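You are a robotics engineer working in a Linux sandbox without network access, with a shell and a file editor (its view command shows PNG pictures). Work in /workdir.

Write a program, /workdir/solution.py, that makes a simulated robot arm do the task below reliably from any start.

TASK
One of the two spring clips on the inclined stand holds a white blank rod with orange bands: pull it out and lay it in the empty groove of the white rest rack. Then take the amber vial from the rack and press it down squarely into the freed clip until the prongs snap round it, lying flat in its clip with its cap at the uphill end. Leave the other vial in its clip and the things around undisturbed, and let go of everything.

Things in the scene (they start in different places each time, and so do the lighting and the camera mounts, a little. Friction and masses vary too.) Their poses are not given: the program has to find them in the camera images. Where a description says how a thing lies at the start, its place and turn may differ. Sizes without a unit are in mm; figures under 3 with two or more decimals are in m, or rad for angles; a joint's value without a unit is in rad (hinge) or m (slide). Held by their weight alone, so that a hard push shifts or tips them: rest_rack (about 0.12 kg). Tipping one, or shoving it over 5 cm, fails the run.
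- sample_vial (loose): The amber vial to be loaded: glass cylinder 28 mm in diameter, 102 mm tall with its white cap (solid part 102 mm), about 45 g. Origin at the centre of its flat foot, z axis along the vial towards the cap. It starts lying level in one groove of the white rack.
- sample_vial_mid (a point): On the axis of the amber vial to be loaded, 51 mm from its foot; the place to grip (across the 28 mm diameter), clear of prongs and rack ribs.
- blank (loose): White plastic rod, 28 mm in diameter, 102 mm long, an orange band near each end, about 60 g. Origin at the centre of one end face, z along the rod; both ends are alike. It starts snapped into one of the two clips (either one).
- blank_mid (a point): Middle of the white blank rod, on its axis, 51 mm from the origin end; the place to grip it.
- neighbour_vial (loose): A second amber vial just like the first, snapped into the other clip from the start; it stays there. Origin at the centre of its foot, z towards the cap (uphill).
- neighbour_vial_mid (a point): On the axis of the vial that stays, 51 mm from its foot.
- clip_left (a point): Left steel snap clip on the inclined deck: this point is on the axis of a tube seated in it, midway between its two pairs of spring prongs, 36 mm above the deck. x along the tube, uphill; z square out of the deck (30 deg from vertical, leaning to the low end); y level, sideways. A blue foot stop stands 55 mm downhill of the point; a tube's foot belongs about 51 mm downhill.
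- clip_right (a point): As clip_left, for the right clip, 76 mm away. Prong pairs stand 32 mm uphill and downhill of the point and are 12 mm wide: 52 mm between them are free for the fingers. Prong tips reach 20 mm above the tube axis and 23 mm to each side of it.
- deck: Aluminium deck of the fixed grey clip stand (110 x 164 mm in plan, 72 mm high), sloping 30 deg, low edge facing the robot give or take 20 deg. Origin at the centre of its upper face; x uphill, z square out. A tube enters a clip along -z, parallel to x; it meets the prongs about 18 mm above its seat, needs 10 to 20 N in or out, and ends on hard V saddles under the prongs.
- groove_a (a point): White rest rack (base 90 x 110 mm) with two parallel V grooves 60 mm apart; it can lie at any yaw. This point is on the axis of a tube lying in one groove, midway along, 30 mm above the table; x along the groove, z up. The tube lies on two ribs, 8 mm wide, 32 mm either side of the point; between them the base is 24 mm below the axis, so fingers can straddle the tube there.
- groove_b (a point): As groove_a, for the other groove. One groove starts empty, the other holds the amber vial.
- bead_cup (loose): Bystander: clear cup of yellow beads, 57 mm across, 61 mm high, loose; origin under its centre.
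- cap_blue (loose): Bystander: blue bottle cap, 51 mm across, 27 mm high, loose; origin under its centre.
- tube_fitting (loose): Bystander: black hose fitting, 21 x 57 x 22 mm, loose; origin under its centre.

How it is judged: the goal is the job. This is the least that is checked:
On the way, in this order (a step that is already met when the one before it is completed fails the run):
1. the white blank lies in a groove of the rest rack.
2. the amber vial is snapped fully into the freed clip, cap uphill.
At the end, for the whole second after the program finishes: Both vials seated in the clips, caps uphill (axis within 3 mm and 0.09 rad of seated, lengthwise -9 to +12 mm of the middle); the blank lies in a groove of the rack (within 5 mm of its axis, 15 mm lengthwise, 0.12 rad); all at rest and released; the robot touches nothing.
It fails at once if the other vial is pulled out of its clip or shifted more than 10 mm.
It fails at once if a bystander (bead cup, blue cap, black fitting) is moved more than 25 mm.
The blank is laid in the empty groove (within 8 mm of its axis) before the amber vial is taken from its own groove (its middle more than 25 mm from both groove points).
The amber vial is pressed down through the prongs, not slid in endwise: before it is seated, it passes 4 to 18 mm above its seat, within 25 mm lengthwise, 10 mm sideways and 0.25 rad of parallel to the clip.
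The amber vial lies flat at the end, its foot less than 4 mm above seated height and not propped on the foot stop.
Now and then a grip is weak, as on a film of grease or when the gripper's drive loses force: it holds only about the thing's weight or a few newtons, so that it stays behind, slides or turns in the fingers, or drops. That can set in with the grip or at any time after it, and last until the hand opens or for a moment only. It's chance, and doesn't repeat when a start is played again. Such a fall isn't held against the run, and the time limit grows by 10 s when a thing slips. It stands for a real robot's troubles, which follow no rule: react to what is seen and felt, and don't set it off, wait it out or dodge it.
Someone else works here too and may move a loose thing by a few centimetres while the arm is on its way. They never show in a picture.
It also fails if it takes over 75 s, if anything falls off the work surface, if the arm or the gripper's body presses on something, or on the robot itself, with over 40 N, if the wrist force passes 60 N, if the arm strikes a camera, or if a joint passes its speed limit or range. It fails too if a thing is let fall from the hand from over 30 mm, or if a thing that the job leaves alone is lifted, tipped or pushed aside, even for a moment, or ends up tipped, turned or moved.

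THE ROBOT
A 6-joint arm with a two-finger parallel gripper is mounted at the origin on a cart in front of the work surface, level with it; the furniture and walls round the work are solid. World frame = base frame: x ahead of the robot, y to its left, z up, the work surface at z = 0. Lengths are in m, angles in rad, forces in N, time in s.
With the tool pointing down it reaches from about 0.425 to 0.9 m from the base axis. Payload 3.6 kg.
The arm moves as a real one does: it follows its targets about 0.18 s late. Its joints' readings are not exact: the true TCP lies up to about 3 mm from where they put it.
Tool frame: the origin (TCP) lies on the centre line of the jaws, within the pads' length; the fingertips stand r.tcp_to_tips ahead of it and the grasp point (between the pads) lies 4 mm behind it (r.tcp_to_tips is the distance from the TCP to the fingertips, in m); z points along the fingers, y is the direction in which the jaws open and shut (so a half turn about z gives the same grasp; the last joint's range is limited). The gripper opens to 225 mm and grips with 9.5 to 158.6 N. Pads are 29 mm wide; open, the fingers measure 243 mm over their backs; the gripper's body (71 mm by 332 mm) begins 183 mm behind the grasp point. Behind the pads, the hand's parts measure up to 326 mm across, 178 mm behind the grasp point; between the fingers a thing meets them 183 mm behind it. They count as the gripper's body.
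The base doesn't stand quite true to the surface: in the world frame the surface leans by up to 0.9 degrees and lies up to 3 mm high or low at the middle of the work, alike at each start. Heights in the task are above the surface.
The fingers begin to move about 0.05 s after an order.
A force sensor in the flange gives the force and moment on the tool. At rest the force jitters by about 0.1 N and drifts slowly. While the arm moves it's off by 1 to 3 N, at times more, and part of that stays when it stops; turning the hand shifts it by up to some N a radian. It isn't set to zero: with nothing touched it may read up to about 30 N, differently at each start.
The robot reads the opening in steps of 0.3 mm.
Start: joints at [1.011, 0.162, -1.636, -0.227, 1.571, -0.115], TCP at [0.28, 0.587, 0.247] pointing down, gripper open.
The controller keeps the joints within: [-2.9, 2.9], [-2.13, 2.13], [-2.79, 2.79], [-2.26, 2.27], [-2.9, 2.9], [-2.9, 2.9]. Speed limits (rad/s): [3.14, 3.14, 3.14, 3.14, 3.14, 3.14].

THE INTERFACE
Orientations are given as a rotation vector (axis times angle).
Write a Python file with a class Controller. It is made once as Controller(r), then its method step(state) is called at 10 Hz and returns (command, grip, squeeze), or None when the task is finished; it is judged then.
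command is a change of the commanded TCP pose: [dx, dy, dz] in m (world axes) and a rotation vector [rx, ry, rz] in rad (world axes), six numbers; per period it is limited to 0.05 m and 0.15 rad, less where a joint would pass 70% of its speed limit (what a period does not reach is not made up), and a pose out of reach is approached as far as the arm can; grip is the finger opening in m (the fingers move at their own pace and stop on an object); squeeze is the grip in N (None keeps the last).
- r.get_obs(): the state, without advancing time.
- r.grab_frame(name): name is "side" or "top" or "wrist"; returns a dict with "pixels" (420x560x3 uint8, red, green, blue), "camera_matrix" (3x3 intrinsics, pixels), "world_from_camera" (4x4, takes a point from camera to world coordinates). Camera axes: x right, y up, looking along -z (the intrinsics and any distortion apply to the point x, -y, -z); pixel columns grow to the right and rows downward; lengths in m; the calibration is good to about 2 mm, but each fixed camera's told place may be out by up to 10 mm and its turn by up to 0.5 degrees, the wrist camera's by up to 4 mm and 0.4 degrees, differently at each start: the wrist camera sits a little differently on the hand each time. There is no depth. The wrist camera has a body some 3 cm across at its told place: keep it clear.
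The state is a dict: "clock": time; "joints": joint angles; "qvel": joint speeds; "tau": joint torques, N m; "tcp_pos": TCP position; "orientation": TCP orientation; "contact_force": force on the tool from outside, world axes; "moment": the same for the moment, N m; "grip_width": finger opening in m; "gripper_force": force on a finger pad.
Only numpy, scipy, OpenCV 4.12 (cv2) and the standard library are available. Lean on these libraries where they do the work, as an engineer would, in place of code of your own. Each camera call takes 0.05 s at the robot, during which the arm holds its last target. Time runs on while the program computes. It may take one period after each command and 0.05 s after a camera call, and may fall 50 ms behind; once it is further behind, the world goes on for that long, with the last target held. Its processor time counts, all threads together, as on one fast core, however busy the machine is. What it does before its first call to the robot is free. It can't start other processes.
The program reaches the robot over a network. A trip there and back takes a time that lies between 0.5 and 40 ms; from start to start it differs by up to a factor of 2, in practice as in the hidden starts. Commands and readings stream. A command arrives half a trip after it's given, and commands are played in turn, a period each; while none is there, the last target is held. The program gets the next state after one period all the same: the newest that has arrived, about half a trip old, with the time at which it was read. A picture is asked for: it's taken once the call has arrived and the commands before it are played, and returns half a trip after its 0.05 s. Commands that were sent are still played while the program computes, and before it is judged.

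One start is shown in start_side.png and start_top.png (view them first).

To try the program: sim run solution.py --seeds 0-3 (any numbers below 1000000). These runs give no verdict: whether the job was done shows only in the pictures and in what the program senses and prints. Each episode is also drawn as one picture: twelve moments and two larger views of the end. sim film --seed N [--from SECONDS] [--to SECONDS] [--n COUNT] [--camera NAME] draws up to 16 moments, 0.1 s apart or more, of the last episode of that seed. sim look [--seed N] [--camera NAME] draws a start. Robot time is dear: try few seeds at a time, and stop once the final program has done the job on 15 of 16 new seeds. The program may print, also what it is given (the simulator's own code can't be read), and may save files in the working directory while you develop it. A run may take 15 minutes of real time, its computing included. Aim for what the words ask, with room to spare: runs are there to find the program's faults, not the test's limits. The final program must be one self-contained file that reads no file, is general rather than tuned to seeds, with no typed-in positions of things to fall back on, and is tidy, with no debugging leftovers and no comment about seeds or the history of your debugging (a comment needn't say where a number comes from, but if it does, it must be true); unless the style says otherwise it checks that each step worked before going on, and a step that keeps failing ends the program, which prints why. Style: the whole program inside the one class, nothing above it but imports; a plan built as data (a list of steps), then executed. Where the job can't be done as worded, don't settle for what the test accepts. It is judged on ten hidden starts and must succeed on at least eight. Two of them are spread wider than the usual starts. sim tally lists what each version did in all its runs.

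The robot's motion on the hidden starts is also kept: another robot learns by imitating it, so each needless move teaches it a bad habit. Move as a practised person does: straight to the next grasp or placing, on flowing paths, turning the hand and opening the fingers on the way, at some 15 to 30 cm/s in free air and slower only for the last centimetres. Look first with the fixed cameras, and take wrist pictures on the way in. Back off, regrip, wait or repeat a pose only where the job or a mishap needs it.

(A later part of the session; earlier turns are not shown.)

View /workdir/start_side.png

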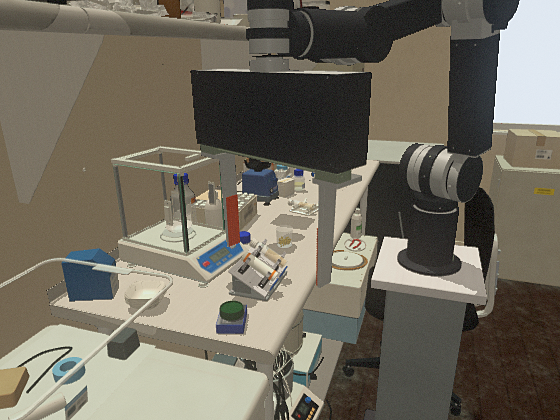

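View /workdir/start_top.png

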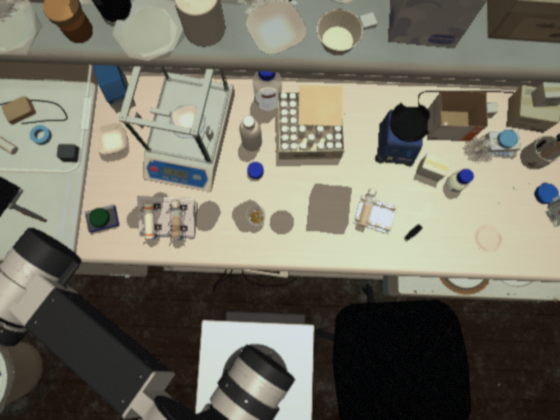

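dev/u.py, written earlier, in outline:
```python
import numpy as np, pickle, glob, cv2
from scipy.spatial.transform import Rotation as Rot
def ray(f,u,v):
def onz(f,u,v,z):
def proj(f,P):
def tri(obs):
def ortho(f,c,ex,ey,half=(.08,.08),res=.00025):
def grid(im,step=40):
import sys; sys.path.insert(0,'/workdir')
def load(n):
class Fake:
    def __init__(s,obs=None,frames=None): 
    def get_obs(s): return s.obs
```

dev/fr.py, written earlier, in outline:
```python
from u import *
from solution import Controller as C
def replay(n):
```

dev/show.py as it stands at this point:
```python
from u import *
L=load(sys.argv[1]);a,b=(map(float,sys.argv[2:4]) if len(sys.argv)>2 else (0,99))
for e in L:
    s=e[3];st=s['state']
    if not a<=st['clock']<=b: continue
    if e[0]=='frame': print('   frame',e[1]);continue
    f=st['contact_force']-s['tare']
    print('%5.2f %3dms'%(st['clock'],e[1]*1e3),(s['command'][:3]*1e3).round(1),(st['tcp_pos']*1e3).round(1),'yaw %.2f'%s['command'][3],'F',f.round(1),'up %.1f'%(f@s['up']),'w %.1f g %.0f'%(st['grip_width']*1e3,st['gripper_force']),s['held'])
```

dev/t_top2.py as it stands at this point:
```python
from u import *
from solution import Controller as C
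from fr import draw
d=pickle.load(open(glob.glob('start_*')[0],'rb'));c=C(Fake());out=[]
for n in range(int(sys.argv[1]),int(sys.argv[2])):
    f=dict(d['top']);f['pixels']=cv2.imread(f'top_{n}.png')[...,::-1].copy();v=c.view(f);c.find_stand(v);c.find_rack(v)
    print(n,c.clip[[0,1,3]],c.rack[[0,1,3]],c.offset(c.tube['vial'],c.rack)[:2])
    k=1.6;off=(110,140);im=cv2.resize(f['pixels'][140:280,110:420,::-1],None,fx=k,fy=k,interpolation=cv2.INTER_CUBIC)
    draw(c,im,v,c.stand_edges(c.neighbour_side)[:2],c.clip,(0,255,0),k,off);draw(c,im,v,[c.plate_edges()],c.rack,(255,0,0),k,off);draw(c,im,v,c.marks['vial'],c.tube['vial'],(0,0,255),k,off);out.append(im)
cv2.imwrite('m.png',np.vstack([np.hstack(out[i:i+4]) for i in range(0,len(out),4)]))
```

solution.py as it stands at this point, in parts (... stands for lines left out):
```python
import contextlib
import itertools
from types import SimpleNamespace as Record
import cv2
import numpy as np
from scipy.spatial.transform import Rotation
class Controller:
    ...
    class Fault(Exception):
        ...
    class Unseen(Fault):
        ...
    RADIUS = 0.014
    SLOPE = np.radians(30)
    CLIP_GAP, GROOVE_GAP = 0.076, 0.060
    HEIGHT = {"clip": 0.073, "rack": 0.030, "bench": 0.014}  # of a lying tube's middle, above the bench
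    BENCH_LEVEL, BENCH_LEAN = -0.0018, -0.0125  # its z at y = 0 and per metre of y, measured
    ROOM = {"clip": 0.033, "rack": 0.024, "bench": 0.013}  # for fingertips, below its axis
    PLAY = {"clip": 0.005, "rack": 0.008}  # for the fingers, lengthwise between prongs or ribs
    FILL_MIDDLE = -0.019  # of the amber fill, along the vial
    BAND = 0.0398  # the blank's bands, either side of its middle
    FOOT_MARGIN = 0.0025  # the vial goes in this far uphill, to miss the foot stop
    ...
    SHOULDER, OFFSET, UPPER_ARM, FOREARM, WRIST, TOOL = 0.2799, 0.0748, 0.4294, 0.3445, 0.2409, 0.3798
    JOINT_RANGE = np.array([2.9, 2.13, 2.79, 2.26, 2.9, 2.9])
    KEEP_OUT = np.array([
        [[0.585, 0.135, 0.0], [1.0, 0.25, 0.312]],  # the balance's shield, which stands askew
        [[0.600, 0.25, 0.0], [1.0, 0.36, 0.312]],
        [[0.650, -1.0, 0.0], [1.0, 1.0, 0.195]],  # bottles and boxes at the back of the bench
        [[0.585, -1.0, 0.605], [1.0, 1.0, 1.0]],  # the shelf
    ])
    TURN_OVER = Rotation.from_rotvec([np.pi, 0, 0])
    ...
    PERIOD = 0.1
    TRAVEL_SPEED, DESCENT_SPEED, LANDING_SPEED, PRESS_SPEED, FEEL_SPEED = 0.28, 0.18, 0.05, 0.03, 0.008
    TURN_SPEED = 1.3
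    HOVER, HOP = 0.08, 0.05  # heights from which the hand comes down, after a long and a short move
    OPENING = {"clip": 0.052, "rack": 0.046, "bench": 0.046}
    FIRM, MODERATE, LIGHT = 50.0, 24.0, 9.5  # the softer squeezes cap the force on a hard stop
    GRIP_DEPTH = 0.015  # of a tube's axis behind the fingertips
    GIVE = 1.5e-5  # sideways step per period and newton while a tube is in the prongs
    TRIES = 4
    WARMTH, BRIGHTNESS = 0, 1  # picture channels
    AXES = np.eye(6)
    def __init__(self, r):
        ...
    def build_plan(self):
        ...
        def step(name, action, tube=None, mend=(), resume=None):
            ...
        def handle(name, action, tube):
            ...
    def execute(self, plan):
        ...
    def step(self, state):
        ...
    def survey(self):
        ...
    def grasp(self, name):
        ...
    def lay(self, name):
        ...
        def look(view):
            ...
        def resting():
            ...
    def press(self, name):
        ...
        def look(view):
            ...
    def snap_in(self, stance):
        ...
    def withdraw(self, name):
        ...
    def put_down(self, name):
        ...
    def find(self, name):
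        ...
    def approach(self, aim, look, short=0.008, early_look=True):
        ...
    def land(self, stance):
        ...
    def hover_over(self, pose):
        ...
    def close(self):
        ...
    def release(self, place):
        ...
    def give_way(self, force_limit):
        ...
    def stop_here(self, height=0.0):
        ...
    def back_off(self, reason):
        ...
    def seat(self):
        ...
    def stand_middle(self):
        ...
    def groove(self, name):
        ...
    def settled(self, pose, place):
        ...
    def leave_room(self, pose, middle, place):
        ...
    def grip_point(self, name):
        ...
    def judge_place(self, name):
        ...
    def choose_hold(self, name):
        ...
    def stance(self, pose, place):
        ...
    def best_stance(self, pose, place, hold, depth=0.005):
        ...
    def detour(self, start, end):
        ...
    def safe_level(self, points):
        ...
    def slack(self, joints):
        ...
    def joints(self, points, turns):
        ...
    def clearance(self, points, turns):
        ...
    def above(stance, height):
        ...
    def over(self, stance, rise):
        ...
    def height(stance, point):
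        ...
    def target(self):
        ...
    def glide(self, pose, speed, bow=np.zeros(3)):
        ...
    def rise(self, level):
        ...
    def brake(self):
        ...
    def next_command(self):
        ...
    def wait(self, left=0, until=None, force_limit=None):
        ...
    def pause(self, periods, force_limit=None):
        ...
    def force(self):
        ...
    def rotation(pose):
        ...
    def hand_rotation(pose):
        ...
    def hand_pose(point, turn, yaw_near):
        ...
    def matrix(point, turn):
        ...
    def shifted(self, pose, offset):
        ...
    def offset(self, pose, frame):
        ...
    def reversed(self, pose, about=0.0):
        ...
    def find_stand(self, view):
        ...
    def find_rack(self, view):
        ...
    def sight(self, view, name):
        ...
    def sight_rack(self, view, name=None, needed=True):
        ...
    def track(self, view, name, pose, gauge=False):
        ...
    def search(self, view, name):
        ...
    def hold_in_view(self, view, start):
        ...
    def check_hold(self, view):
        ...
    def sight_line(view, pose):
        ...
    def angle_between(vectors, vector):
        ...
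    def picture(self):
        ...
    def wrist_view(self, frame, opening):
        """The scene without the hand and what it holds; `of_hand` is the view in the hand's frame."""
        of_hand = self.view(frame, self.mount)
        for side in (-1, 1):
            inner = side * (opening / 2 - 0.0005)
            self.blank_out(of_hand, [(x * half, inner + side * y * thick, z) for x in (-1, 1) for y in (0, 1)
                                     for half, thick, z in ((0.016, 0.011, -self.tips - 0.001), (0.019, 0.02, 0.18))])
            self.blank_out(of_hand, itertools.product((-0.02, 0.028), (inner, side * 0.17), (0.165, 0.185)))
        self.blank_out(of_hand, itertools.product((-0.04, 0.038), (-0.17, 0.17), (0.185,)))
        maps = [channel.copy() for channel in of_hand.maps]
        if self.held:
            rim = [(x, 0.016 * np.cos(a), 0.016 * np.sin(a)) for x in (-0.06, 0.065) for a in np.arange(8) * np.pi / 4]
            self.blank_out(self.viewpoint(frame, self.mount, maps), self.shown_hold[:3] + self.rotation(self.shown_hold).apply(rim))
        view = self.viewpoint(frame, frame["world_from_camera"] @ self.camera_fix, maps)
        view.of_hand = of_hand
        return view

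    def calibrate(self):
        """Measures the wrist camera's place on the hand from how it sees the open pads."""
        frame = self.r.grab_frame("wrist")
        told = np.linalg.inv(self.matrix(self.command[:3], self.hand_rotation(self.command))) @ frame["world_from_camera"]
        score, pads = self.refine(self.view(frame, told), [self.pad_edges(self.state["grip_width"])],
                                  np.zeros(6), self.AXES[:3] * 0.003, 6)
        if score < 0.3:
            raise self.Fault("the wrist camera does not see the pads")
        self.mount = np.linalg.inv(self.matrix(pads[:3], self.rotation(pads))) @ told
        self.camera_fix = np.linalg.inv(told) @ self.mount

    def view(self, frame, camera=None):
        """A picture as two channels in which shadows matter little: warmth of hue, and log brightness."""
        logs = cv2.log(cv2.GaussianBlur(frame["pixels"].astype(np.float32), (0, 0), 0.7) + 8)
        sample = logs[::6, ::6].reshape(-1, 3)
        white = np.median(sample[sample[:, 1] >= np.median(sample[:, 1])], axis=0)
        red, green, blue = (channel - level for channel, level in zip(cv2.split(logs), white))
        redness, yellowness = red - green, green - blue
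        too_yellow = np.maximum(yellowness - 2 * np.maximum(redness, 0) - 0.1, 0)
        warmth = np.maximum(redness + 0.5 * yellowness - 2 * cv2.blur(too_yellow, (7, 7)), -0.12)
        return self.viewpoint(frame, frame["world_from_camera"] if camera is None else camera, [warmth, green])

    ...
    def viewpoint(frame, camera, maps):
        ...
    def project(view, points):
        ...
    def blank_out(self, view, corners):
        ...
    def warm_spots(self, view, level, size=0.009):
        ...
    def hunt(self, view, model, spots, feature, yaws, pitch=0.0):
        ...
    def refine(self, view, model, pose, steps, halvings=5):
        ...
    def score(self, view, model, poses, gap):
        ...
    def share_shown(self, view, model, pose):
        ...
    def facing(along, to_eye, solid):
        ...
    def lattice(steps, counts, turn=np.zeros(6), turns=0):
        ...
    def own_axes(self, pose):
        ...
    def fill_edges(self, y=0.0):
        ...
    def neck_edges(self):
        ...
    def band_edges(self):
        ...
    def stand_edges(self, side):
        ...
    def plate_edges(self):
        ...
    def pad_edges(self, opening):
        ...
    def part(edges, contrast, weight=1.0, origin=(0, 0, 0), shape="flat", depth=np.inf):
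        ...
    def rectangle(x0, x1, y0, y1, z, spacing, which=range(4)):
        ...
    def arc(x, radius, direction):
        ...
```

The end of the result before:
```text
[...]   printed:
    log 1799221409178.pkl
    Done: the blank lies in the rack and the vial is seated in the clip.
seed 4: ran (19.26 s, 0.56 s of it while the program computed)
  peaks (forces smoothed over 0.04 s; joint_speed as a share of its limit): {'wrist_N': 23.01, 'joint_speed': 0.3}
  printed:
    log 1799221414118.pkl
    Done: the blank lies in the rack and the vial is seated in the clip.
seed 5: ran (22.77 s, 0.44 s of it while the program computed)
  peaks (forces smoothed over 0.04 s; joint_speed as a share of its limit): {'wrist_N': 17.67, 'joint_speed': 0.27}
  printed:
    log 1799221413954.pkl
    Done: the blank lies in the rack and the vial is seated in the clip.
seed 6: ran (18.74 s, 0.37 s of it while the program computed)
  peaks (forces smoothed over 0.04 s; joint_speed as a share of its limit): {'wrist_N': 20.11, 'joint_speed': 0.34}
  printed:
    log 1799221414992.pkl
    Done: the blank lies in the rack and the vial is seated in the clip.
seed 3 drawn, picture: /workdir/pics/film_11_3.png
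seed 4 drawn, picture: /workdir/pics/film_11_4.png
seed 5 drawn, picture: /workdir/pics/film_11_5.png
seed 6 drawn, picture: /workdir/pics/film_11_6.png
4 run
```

```bash
cd /workdir/dev; cat > ends.py <<'E'
from u import *
import os
# final wrist/top views of the newest film per seed, with the TCP's path and speed
rows=[]
for n in sys.argv[1:]:
    f=max(glob.glob(f'/workdir/pics/film_*_{n}.png'),key=os.path.getmtime);im=cv2.imread(f)
    a=im[675+120:675+360,150:450];b=cv2.resize(im[675+130:675+290,700:1040],(510,240),interpolation=cv2.INTER_CUBIC)
    S=[e[3]['state'] for e in load(n) if e[0]=='step'];P=np.array([s['tcp_pos'] for s in S]);T=np.array([s['clock'] for s in S])
    g=np.full((240,1100,3),255,np.uint8)
    cv2.polylines(g,[np.int32(np.c_[(0.62-P[:,1])*500,230-P[:,2]*800])],False,(0,0,0),1,cv2.LINE_AA)
    cv2.polylines(g,[np.int32(np.c_[(0.62-P[:,1])*500,330-P[:,0]*500])],False,(255,120,0),1,cv2.LINE_AA)
    v=np.linalg.norm(np.diff(P,axis=0),axis=1)/np.maximum(np.diff(T),1e-3);k=590/max(25,T[-1])
    cv2.line(g,(500,50),(1100,50),(200,200,200));cv2.polylines(g,[np.int32(np.c_[500+T[1:]*k,230-v*600])],False,(0,0,200),1,cv2.LINE_AA)
    cv2.putText(a:=a.copy(),n,(5,25),0,.8,(0,0,255),2);rows.append(np.hstack([a,b,g]))
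cv2.imwrite('m.png',np.vstack(rows))
E
python3 ends.py 3 4 5 6
cat > t_y.py <<'E'
from fr import *
import solution,re
src=open('/workdir/solution.py').read();d=pickle.load(open(glob.glob('start_*')[0],'rb'))
for k,tol,expr in [(2,.1,'too_yellow + 2 * cv2.blur(too_yellow, (7, 7))'),(2,.05,'too_yellow + 2 * cv2.blur(too_yellow, (7, 7))'),(2,.1,'3 * cv2.dilate(too_yellow, np.ones((5, 5)))'),(2,.14,'4 * cv2.dilate(too_yellow, np.ones((5, 5)))'),(2,.1,'3 * too_yellow'),(2,.1,'5 * cv2.blur(too_yellow, (7, 7))')]:
    s=src.replace('yellowness - 2 * np.maximum(redness, 0) - 0.1,',f'yellowness - {k} * np.maximum(redness, 0) - {tol},').replace('- 2 * cv2.blur(too_yellow, (7, 7))',f'- ({expr})');ns={};exec(s,ns);c=ns['Controller'](Fake());out=[]
    for n in range(64):
        f=dict(d['top']);f['pixels']=cv2.imread(f'top_{n}.png')[...,::-1].copy();v=c.view(f);c.find_stand(v);c.find_rack(v)
        sp=c.warm_spots(v,.03);sp=sp[(np.linalg.norm(sp[:,:2]-c.stand_middle()[:2],axis=1)>.1)&(sp[:,0]>.36)]
        m=c.hunt(v,c.marks['vial'],sp,[-.019,0,0],np.radians(np.arange(0,180,10)))
        out.append((max(s for s,p in m if np.linalg.norm(p[:2]-c.tube['vial'][:2])<.06),max([s for s,p in m if np.linalg.norm(p[:2]-c.tube['vial'][:2])>=.06],default=0)))
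    out=np.array(out);w=[]
    for n in range(1,7):
        _,fs=replay(n);f,a,b=fs[4];c.mount=a['mount'];c.camera_fix=a['camera_fix'];c.held=None;v=c.wrist_view(f,.028);w.append(c.score(v,c.marks['vial'],b['tube']['vial'][None],.0017)[0])
    print(k,tol,expr,out[:,0].min(),np.sort(out[:,1])[-4:],np.array(w))
E
python3 t_y.py
```

View /workdir/dev/m.png

```text
2 0.1 too_yellow + 2 * cv2.blur(too_yellow, (7, 7)) 0.46061692 [0.4221 0.4384 0.4402 0.4455] [0.4149 0.4426 0.3722 0.4228 0.1911 0.4385]
2 0.05 too_yellow + 2 * cv2.blur(too_yellow, (7, 7)) 0.46061692 [0.3762 0.3823 0.3865 0.4324] [0.4111 0.4426 0.3505 0.4228 0.1911 0.4385]
2 0.1 3 * cv2.dilate(too_yellow, np.ones((5, 5))) 0.46061692 [0.3751 0.3967 0.4035 0.4177] [0.4149 0.4426 0.3724 0.4228 0.1911 0.4385]
2 0.14 4 * cv2.dilate(too_yellow, np.ones((5, 5))) 0.46061692 [0.4339 0.4386 0.4486 0.449 ] [0.4149 0.4426 0.3724 0.4228 0.1911 0.4385]
2 0.1 3 * too_yellow 0.46061692 [0.4142 0.4154 0.4442 0.4482] [0.4149 0.4426 0.3724 0.4228 0.1911 0.4385]
2 0.1 5 * cv2.blur(too_yellow, (7, 7)) 0.46061692 [0.4145 0.4276 0.4394 0.4438] [0.4149 0.4426 0.372  0.4228 0.1911 0.4385]
```

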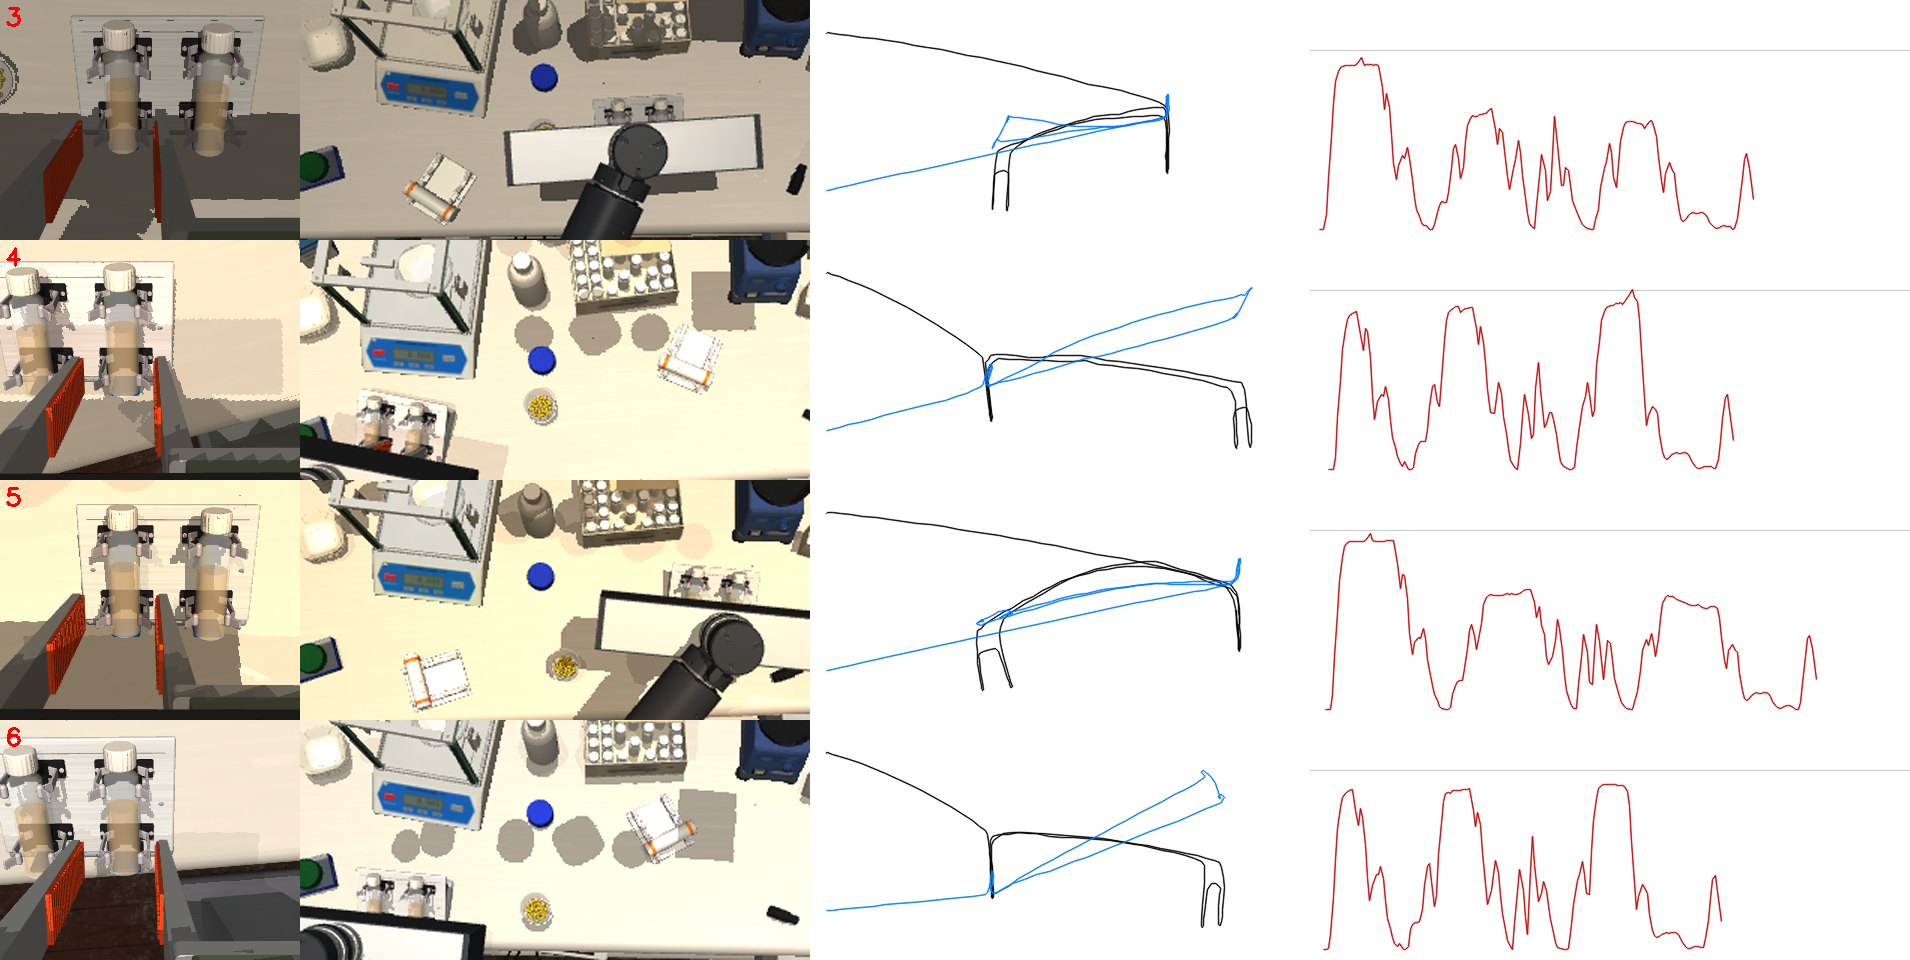

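```bash
cd /workdir/dev; python3 fr.py 5 | cut -c1-170; cp m.png m5.png; python3 fr.py 4 >/dev/null; python3 -c "
import cv2,numpy as np;cv2.imwrite('m.png',np.vstack([cv2.imread('m5.png')[:864],cv2.imread('m.png')[:864]]))"; python3 show.py 5 19.3 21 | cut -c1-140
```

View /workdir/dev/m.png

```text
3.56 clip [ 0.5031 -0.2384  0.0749 -0.119 ] rack [0.3879 0.2482 0.0251 3.4661] vial [0.3952 0.2191 0.0255 3.3861] blank [ 0.5031 -0.2384  0.0749 -0.119 ]
4.42 clip [ 0.5024 -0.2388  0.0755 -0.1253] rack [0.3873 0.2478 0.0251 3.4661] vial [0.3946 0.2187 0.0255 3.3861] blank [ 0.5024 -0.2388  0.0755 -0.1253]
5.59 clip [ 0.5024 -0.239   0.0755 -0.1253] rack [0.3873 0.2478 0.0251 3.4661] vial [0.3946 0.2187 0.0255 3.3861] blank [ 0.5024 -0.2388  0.0755 -0.1253]
9.36 clip [ 0.5024 -0.239   0.0755 -0.1253] rack [0.3831 0.2458 0.0255 3.4268] vial [0.3916 0.217  0.0255 3.4268] blank [ 0.5024 -0.2388  0.0755 -0.1253]
10.12 clip [ 0.5024 -0.239   0.0755 -0.1253] rack [0.3898 0.2468 0.0255 3.4749] vial [0.3996 0.2185 0.0255 3.4749] blank [ 0.5024 -0.2388  0.0755 -0.1253]
11.58 clip [ 0.5024 -0.239   0.0755 -0.1253] rack [0.3898 0.2468 0.0248 3.4749] vial [0.3996 0.2185 0.0248 3.4749] blank [0.3805 0.2755 0.0255 3.4749]
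12.25 clip [ 0.5024 -0.239   0.0755 -0.1253] rack [0.3845 0.2449 0.0248 3.4424] vial [0.3934 0.2162 0.0248 3.4424] blank [0.3805 0.2755 0.0255 3.4749]
13.42 clip [ 0.5024 -0.239   0.0755 -0.1253] rack [0.3845 0.2449 0.0248 3.4424] vial [0.3934 0.2162 0.0248 3.4424] blank [0.3805 0.2755 0.0255 3.4749]
14.08 clip [ 0.5024 -0.239   0.0755 -0.1253] rack [0.3845 0.2449 0.0248 3.4424] vial [0.3934 0.2162 0.0248 3.4424] blank [0.3805 0.2755 0.0255 3.4749]
17.75 clip [ 0.5024 -0.239   0.0755 -0.1253] rack [0.3845 0.2449 0.0248 3.4424] vial [0.3934 0.2162 0.0248 3.4424] blank [0.3805 0.2755 0.0255 3.4749]
20.32 clip [ 0.5024 -0.239   0.0755 -0.1253] rack [0.3845 0.2449 0.0248 3.4424] vial [ 0.5046 -0.2393  0.0767 -0.1253] blank [0.3805 0.2755 0.0255 3.4749]
21.28 clip [ 0.5024 -0.239   0.0755 -0.1253] rack [0.3845 0.2449 0.0248 3.4424] vial [ 0.5051 -0.2389  0.077  -0.1253] blank [0.3805 0.2755 0.0255 3.4749]
19.32   0ms [ 499.3 -238.5   79.7] [ 496.7 -238.1   85.7] yaw -0.13 F [-0.5 -0.1  4.5] up 4.2 w 27.7 g 24 vial
19.42   1ms [ 499.7 -238.5   79.1] [ 497.7 -238.1   83.2] yaw -0.13 F [ 1.3 -1.3  2. ] up 1.0 w 27.7 g 24 vial
19.52   0ms [ 499.8 -238.6   78.9] [ 498.4 -238.1   81.2] yaw -0.13 F [ 2.5 -1.7 -1.1] up -2.3 w 27.7 g 9 vial
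19.62   0ms [ 499.8 -238.6   78.8] [ 498.9 -238.1   79.9] yaw -0.13 F [ 2.7 -1.5 -1.5] up -2.7 w 27.7 g 9 vial
19.72   0ms [ 500.  -238.6   78.4] [ 499.2 -238.2   79.3] yaw -0.13 F [ 2.8 -2.2 -1.9] up -3.1 w 27.7 g 10 vial
19.82   0ms [ 500.3 -238.7   77.9] [ 499.4 -238.2   79. ] yaw -0.13 F [ 2.7 -2.3 -1.7] up -3.0 w 27.7 g 10 vial
19.92   0ms [ 500.7 -238.8   77.3] [ 499.6 -238.2   78.8] yaw -0.13 F [ 2.6 -2.5 -1.9] up -3.1 w 27.7 g 10 vial
20.02   0ms [ 501.1 -238.9   76.6] [ 499.8 -238.2   78.4] yaw -0.13 F [ 2.7 -3.  -1.6] up -2.9 w 27.7 g 10 vial
20.12   0ms [ 501.4 -239.    75.9] [ 500.1 -238.2   77.8] yaw -0.13 F [ 2.1 -2.8 -1.4] up -2.5 w 27.7 g 9 vial
20.22   0ms [ 501.8 -239.1   75.3] [ 500.3 -238.2   77.2] yaw -0.13 F [ 2.1 -2.7 -1. ] up -2.1 w 27.7 g 9 vial
   frame wrist
20.32   7ms [ 500.9 -239.    76.9] [ 500.6 -238.7   76.7] yaw -0.13 F [-3.8 -2.1  6.9] up 7.7 w 27.7 g 10 vial
20.48  19ms [ 500.9 -239.    76.9] [ 501.2 -238.9   76.2] yaw -0.13 F [-9.1  2.  14.8] up 17.4 w 27.7 g 10 None
20.58   1ms [ 499.9 -238.9   78.6] [ 501.2 -238.8   76.2] yaw -0.13 F [-1.   1.3  0.2] up 0.8 w 29.4 g 0 None
20.68   0ms [ 496.2 -238.4   85.1] [ 501.2 -238.8   76.2] yaw -0.13 F [1.2 0.  2.4] up 1.5 w 40.2 g 0 None
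20.78   0ms [ 489.9 -237.6   96.1] [ 500.2 -238.    76.1] yaw -0.13 F [ 1.3 -0.2 -0.8] up -1.4 w 50.1 g 0 None
20.88   0ms [ 482.6 -236.7  108.9] [ 498.4 -236.9   80. ] yaw -0.13 F [ 2.5 -0.5 -0.4] up -1.6 w 51.8 g 0 None
20.98   0ms [ 476.2 -235.9  119.9] [ 494.3 -236.6   88. ] yaw -0.13 F [ 3.1 -0.5  0.9] up -0.8 w 52.1 g 0 None
```

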